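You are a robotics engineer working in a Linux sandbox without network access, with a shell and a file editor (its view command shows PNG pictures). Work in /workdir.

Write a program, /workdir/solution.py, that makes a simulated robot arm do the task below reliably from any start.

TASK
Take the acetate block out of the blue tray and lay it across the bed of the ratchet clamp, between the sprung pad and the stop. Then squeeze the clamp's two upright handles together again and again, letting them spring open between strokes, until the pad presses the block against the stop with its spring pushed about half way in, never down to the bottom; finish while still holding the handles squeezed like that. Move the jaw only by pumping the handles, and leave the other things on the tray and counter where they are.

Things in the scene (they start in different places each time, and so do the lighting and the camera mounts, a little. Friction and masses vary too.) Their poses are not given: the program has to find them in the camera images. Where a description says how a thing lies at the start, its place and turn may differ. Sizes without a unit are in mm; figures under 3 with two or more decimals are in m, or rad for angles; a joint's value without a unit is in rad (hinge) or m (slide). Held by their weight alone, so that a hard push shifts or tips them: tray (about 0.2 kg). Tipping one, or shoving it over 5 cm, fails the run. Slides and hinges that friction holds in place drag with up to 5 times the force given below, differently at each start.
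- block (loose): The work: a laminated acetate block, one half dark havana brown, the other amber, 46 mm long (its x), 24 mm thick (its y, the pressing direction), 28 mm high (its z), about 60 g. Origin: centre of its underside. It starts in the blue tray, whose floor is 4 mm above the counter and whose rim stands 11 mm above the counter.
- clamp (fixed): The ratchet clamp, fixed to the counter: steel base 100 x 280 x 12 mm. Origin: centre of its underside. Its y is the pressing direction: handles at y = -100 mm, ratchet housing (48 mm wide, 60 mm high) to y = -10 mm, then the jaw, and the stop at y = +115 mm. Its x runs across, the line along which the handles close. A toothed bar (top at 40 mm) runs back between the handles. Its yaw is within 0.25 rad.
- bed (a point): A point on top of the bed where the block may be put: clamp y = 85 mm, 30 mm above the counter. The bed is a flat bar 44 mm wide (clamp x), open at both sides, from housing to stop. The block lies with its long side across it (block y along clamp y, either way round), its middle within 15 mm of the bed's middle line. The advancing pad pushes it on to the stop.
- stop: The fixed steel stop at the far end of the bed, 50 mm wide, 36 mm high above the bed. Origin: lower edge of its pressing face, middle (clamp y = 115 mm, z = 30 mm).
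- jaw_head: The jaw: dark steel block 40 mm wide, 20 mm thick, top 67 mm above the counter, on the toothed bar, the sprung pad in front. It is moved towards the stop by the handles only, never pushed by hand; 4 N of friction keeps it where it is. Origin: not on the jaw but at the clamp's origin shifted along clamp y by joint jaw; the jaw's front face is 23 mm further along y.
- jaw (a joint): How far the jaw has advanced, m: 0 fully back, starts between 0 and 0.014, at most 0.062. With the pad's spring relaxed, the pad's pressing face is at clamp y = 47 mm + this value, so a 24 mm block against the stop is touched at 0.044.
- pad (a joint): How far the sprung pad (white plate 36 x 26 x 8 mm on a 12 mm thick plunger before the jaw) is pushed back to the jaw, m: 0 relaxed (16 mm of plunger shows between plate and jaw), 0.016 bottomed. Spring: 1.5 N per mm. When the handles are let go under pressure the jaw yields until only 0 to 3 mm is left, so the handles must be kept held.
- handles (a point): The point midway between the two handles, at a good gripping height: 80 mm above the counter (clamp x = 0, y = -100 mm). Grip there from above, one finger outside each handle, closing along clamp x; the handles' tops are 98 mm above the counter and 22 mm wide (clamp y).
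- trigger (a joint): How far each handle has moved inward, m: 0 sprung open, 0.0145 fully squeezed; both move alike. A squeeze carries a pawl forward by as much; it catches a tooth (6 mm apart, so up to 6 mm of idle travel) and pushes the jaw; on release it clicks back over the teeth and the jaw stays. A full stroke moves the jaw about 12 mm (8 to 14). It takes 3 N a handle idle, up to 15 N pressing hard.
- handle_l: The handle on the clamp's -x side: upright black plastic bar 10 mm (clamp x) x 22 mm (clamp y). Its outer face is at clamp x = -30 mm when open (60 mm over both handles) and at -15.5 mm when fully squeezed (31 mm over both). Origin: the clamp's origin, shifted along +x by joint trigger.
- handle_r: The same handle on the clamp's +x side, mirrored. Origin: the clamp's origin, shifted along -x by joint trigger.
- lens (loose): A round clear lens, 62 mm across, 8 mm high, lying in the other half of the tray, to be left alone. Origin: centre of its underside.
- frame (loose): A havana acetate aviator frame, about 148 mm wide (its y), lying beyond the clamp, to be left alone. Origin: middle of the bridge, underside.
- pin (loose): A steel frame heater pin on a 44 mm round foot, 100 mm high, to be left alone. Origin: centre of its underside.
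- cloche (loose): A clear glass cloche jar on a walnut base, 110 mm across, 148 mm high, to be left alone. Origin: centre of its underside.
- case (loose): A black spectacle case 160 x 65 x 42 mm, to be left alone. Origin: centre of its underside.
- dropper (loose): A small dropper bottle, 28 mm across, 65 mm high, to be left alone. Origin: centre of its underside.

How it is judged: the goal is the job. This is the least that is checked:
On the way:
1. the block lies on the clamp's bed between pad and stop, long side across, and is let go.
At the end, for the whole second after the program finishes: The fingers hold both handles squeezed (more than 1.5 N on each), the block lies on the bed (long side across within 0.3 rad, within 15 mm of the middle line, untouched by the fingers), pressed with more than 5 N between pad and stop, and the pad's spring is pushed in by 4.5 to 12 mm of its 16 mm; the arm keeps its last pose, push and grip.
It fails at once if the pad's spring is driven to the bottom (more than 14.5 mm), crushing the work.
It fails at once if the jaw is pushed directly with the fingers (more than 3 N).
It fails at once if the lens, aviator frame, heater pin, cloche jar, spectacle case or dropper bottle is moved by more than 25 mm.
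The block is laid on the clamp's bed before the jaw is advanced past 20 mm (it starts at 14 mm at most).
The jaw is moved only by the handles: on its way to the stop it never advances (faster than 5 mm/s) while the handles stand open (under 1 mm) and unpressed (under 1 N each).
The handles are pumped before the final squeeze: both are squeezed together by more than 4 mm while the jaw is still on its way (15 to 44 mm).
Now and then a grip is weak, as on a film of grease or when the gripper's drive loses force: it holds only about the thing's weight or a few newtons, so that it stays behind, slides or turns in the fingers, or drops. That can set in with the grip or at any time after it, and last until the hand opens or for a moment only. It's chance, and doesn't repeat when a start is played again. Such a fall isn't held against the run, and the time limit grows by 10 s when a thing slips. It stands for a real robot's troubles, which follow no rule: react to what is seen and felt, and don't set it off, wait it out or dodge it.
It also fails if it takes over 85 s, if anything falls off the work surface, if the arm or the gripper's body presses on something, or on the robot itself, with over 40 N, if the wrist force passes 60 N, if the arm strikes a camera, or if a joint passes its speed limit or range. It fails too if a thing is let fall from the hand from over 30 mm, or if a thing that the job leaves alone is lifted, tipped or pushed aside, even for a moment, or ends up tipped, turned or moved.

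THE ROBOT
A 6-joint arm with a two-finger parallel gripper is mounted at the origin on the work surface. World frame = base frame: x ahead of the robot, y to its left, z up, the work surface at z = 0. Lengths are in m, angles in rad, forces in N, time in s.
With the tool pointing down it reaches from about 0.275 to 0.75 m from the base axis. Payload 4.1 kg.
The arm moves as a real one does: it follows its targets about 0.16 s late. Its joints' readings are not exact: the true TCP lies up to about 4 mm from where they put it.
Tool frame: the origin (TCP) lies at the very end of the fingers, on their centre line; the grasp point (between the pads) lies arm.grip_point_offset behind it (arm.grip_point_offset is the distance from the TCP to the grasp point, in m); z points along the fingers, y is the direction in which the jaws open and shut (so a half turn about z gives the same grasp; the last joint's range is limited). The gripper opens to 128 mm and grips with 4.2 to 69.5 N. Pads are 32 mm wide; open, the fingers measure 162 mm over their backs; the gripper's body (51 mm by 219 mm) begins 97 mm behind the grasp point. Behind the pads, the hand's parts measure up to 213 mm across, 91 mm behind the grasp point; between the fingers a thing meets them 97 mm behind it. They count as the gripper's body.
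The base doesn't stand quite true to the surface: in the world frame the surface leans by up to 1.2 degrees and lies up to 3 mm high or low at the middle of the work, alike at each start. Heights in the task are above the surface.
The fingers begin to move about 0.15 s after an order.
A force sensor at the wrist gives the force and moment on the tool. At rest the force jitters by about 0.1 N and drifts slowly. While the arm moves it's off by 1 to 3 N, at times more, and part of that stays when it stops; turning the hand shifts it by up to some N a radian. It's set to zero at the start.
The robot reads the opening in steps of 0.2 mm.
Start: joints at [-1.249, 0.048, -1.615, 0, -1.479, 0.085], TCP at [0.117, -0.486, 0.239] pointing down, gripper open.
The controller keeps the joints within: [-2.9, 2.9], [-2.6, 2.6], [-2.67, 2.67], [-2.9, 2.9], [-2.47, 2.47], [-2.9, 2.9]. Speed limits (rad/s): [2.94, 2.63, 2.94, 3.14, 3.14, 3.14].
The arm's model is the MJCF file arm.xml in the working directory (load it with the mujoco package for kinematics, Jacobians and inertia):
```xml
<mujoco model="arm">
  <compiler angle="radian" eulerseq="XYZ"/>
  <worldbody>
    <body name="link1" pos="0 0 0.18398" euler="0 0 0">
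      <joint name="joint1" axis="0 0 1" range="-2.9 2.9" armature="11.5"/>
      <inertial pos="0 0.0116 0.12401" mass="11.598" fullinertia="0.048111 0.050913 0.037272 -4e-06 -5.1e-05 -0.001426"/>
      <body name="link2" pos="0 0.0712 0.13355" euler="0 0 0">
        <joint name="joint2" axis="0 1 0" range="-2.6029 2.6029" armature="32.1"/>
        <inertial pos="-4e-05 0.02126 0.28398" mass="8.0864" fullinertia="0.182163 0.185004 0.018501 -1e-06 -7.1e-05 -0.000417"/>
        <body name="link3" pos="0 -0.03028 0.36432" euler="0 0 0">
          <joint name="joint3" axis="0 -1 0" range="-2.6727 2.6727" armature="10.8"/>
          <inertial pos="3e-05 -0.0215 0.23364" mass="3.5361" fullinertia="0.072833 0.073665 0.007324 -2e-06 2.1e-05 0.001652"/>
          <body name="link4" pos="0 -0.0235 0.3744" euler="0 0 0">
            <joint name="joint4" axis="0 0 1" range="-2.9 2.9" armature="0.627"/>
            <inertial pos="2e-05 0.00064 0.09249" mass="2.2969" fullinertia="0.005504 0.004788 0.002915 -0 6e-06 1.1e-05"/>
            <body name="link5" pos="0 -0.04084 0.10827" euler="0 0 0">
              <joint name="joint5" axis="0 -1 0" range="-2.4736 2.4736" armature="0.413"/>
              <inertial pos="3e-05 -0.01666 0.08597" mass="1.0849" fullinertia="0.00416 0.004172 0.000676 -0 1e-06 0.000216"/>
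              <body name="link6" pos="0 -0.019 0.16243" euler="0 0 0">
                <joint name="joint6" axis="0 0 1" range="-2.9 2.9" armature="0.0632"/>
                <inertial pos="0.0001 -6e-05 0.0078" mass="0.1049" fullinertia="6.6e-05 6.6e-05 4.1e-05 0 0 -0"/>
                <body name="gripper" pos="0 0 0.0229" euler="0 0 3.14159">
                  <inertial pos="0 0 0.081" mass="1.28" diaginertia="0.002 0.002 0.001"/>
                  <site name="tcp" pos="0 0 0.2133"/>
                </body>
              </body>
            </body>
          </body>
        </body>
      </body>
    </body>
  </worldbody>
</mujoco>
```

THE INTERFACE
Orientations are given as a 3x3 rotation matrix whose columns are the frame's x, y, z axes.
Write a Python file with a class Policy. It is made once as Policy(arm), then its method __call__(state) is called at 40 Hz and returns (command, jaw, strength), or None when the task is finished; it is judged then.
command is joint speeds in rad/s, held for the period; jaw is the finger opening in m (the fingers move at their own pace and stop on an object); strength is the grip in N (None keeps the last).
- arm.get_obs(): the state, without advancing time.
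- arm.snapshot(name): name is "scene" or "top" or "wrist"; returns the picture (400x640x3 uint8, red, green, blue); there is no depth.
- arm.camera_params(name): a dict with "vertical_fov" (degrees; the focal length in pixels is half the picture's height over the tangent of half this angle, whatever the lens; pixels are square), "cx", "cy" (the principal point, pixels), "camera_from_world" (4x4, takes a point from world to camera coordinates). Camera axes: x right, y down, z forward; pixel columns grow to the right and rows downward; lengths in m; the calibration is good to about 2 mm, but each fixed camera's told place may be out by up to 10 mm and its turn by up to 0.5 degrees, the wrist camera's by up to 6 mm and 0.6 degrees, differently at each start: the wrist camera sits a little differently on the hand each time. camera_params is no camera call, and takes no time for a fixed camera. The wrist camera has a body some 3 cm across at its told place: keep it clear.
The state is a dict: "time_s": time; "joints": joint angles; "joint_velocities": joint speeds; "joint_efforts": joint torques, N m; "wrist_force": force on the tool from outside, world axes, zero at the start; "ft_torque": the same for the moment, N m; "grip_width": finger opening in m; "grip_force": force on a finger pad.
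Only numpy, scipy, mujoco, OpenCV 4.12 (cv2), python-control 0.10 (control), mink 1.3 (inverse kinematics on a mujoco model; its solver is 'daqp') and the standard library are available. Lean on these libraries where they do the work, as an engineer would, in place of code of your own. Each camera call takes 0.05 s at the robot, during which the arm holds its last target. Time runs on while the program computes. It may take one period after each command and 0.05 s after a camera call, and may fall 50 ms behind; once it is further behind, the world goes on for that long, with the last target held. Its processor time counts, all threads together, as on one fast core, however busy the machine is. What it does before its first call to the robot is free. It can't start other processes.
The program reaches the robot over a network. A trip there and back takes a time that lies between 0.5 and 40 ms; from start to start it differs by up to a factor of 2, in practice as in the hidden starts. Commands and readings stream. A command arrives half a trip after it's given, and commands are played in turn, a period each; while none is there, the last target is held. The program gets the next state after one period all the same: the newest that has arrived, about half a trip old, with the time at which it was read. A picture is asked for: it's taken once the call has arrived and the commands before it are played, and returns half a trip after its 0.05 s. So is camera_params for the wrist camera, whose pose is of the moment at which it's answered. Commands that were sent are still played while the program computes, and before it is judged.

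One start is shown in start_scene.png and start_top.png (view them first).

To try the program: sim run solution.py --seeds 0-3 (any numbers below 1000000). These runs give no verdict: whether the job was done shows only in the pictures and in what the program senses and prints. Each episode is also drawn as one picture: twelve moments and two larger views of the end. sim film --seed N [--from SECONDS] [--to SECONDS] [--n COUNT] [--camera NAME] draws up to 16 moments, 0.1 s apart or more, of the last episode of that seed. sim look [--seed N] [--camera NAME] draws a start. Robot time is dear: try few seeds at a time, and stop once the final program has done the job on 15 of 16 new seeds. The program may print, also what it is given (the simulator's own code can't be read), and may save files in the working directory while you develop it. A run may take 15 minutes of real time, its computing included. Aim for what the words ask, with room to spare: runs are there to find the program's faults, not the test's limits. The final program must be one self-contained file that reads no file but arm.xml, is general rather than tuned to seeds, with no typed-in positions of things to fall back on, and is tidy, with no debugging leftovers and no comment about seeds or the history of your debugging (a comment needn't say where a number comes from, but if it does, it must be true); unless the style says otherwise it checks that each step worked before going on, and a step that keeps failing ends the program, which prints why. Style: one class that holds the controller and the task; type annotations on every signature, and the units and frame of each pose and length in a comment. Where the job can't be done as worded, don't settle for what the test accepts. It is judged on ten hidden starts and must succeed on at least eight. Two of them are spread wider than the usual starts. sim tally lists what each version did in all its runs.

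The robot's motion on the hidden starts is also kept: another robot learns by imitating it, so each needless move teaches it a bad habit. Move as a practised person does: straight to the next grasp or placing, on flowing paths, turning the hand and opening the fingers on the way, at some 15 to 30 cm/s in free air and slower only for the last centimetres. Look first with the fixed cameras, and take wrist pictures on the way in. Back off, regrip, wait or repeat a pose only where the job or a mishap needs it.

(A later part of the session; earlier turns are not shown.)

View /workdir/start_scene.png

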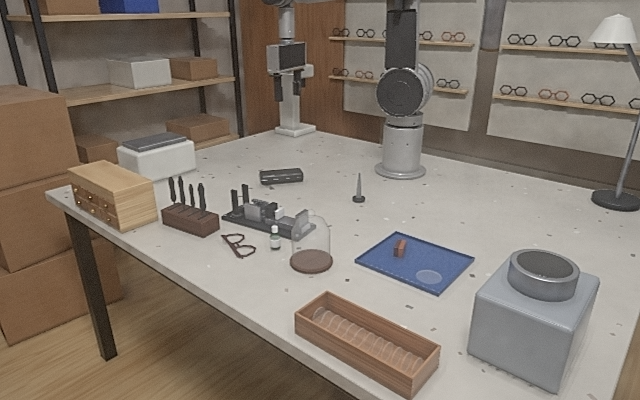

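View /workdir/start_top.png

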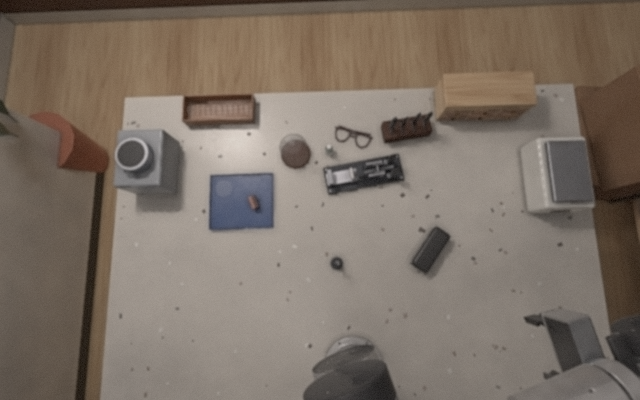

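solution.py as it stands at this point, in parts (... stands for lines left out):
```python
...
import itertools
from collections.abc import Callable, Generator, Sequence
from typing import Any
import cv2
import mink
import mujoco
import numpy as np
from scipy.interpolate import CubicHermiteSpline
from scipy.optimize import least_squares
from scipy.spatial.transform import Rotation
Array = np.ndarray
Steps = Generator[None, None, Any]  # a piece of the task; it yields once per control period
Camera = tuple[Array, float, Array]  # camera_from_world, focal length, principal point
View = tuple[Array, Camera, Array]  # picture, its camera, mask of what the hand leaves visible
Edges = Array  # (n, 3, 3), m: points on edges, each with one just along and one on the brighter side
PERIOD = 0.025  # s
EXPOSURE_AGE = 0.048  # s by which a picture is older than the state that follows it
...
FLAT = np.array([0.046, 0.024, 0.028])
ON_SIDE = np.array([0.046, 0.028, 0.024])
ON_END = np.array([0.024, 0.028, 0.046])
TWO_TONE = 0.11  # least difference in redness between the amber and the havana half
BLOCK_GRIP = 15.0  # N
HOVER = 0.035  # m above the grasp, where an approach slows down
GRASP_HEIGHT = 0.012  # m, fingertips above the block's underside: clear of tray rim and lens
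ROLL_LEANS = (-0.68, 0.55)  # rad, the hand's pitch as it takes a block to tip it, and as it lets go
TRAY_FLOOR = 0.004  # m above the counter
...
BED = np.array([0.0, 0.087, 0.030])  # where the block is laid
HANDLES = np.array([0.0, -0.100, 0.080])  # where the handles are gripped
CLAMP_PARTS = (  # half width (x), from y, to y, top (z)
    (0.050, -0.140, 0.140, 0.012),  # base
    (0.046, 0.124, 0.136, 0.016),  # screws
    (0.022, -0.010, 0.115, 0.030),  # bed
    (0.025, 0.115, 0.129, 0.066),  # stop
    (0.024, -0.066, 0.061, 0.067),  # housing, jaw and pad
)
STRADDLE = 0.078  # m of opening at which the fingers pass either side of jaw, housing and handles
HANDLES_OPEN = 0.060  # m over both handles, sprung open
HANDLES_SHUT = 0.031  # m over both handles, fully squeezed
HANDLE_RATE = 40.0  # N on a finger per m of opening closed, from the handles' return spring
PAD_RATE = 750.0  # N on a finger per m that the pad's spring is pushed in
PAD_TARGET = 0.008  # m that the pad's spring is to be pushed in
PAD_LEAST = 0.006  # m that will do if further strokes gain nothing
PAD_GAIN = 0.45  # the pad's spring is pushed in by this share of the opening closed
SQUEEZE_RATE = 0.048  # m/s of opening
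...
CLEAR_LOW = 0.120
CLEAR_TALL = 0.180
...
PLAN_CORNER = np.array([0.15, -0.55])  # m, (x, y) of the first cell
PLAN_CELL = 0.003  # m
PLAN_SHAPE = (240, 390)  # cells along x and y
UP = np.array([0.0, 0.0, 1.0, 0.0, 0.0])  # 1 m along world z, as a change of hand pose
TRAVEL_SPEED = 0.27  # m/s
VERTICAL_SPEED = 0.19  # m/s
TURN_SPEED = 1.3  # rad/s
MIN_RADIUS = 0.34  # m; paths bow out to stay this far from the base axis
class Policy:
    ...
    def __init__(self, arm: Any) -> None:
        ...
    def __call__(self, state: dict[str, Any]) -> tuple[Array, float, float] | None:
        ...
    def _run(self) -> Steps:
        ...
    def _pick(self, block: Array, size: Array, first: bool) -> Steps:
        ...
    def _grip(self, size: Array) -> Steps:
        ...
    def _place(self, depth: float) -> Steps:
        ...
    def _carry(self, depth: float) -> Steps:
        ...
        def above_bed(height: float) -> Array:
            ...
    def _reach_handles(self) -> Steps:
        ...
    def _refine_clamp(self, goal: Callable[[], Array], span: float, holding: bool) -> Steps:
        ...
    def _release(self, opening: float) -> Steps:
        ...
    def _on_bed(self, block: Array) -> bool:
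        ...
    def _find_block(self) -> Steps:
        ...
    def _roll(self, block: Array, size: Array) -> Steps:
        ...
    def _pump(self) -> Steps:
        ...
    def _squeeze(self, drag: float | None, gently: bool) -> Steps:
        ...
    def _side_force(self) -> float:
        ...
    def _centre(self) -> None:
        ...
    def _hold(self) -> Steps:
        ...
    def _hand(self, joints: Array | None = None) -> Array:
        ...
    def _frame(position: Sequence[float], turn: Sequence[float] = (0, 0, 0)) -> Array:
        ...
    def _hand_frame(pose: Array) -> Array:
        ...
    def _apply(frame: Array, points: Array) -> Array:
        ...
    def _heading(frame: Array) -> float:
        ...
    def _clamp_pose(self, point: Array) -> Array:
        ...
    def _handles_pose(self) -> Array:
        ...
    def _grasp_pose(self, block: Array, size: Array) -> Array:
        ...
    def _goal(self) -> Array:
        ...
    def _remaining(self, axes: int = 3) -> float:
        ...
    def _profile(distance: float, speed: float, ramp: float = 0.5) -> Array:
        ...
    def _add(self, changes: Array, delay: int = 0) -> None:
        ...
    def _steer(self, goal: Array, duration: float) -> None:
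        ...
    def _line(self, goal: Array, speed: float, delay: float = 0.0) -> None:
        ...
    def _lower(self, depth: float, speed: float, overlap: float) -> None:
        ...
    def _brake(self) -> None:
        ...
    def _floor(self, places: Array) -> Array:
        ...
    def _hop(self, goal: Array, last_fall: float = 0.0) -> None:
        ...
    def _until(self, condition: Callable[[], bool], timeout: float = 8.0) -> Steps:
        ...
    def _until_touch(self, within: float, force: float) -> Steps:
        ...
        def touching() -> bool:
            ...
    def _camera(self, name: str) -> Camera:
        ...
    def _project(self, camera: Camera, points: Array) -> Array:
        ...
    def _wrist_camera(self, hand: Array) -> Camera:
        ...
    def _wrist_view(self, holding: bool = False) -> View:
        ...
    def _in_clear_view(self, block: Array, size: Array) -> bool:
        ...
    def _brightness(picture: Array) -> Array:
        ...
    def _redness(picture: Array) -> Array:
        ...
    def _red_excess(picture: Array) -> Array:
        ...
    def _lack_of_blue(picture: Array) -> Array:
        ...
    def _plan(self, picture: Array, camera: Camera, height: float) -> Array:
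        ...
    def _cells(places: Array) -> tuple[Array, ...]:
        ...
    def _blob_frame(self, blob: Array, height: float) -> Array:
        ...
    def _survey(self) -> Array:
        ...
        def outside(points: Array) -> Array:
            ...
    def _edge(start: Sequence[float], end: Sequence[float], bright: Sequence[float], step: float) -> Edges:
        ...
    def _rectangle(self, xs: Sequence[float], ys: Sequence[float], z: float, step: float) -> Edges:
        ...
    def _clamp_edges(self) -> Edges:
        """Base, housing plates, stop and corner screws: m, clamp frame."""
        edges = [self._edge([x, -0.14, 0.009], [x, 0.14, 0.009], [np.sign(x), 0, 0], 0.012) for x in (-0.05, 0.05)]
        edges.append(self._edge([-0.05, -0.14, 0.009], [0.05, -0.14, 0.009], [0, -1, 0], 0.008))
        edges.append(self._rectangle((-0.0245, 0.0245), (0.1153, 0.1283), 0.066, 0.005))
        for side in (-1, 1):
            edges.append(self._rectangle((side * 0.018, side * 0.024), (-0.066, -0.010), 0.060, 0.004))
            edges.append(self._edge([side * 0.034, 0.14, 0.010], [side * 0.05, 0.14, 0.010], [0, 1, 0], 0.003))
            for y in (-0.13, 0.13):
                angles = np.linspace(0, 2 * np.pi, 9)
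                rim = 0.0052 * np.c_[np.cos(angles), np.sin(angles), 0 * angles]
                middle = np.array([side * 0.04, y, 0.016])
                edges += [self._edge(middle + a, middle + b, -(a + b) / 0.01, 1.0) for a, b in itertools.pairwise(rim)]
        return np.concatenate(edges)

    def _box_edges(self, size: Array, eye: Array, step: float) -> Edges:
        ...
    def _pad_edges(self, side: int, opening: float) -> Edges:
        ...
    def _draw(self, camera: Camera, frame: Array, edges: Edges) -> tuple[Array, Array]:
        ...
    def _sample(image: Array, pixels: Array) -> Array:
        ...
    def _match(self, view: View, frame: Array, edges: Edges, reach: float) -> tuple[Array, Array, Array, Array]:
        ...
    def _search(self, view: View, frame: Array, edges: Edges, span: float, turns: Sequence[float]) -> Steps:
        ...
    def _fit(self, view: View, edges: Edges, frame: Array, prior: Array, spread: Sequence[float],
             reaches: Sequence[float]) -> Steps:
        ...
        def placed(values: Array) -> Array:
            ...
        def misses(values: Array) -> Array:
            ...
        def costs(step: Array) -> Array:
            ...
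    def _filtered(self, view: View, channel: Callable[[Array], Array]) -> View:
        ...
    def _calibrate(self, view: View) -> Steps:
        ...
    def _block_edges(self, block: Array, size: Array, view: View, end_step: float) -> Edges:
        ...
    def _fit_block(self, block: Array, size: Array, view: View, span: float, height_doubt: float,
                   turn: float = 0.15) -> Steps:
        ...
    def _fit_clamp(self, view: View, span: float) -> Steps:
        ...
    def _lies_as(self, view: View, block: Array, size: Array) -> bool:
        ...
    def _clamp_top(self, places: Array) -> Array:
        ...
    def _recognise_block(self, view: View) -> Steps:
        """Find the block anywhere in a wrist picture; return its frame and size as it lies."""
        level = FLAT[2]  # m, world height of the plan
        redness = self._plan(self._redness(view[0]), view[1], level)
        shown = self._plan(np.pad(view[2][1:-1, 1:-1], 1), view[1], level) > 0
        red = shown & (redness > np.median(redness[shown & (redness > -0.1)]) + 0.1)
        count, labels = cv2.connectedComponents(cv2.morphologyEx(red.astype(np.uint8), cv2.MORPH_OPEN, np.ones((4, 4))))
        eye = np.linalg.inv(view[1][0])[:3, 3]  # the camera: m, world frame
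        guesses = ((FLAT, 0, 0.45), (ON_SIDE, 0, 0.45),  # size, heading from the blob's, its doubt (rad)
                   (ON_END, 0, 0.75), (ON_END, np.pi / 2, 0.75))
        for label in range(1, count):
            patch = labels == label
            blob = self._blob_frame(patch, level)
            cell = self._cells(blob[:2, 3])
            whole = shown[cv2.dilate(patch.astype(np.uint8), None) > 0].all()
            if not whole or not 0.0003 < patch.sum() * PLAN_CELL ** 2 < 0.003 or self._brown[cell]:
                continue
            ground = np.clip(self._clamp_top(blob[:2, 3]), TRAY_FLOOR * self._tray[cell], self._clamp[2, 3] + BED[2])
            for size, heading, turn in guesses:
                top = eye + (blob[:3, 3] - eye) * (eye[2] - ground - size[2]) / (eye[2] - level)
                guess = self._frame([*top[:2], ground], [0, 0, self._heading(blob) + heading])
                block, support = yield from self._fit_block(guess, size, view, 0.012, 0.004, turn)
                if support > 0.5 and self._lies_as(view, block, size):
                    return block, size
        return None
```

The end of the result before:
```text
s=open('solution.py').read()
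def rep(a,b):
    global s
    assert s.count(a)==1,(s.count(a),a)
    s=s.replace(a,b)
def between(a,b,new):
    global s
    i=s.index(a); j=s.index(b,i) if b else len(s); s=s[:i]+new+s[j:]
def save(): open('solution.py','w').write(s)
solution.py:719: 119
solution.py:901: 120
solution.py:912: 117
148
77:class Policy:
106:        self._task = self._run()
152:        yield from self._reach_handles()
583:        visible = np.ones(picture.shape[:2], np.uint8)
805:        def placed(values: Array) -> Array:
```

```bash
cd /workdir && cat > dev/tidy2.py <<'EOF'
exec(open('dev/ed.py').read())
rep('''                edges += [self._edge(middle + a, middle + b, -(a + b) / 0.01, 1.0) for a, b in itertools.pairwise(rim)]
''','''                edges += [self._edge(middle + a, middle + b, -(a + b) / 0.01, 1.0)
                          for a, b in itertools.pairwise(rim)]
''')
rep('''        count, labels = cv2.connectedComponents(cv2.morphologyEx(red.astype(np.uint8), cv2.MORPH_OPEN, np.ones((4, 4))))
''','''        red = cv2.morphologyEx(red.astype(np.uint8), cv2.MORPH_OPEN, np.ones((4, 4)))
        count, labels = cv2.connectedComponents(red)
''')
rep('''            ground = np.clip(self._clamp_top(blob[:2, 3]), TRAY_FLOOR * self._tray[cell], self._clamp[2, 3] + BED[2])
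''','''            ground = np.clip(self._clamp_top(blob[:2, 3]),  # m, world height of what it lies on
                             TRAY_FLOOR * self._tray[cell], self._clamp[2, 3] + BED[2])
''')
save()
EOF
python dev/tidy2.py; sim run solution.py --seeds 200-203
```

```text
seed 200: ran (16.68 s)
  peaks (forces smoothed over 0.04 s; joint_speed as a share of its limit): {'wrist_N': 11.94, 'joint_speed': 0.34}
  printed:
    Done after 4 strokes: holding 11.7 N, pad's spring about 7.6 mm in.
seed 201: ran (20.78 s, 0.07 s of it while the program computed)
  peaks (forces smoothed over 0.04 s; joint_speed as a share of its limit): {'wrist_N': 11.49, 'joint_speed': 0.37}
  printed:
    Done after 7 strokes: holding 15.8 N, pad's spring about 7.7 mm in.
seed 202: ran (17.27 s, 0.06 s of it while the program computed)
  peaks (forces smoothed over 0.04 s; joint_speed as a share of its limit): {'wrist_N': 19.27, 'joint_speed': 0.3}
  printed:
    Done after 4 strokes: holding 12.1 N, pad's spring about 7.6 mm in.
seed 203: ran (20.38 s)
  peaks (forces smoothed over 0.04 s; joint_speed as a share of its limit): {'wrist_N': 18.61, 'joint_speed': 0.27}
  printed:
    Done after 7 strokes: holding 15.6 N, pad's spring about 7.8 mm in.
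seed 200 drawn, picture: /workdir/pics/film_32_200.png
seed 201 drawn, picture: /workdir/pics/film_32_201.png
seed 202 drawn, picture: /workdir/pics/film_32_202.png
seed 203 drawn, picture: /workdir/pics/film_32_203.png
4 run
```

View /workdir/pics/film_32_200.png

View /workdir/pics/film_32_201.png

View /workdir/pics/film_32_202.png

View /workdir/pics/film_32_203.png

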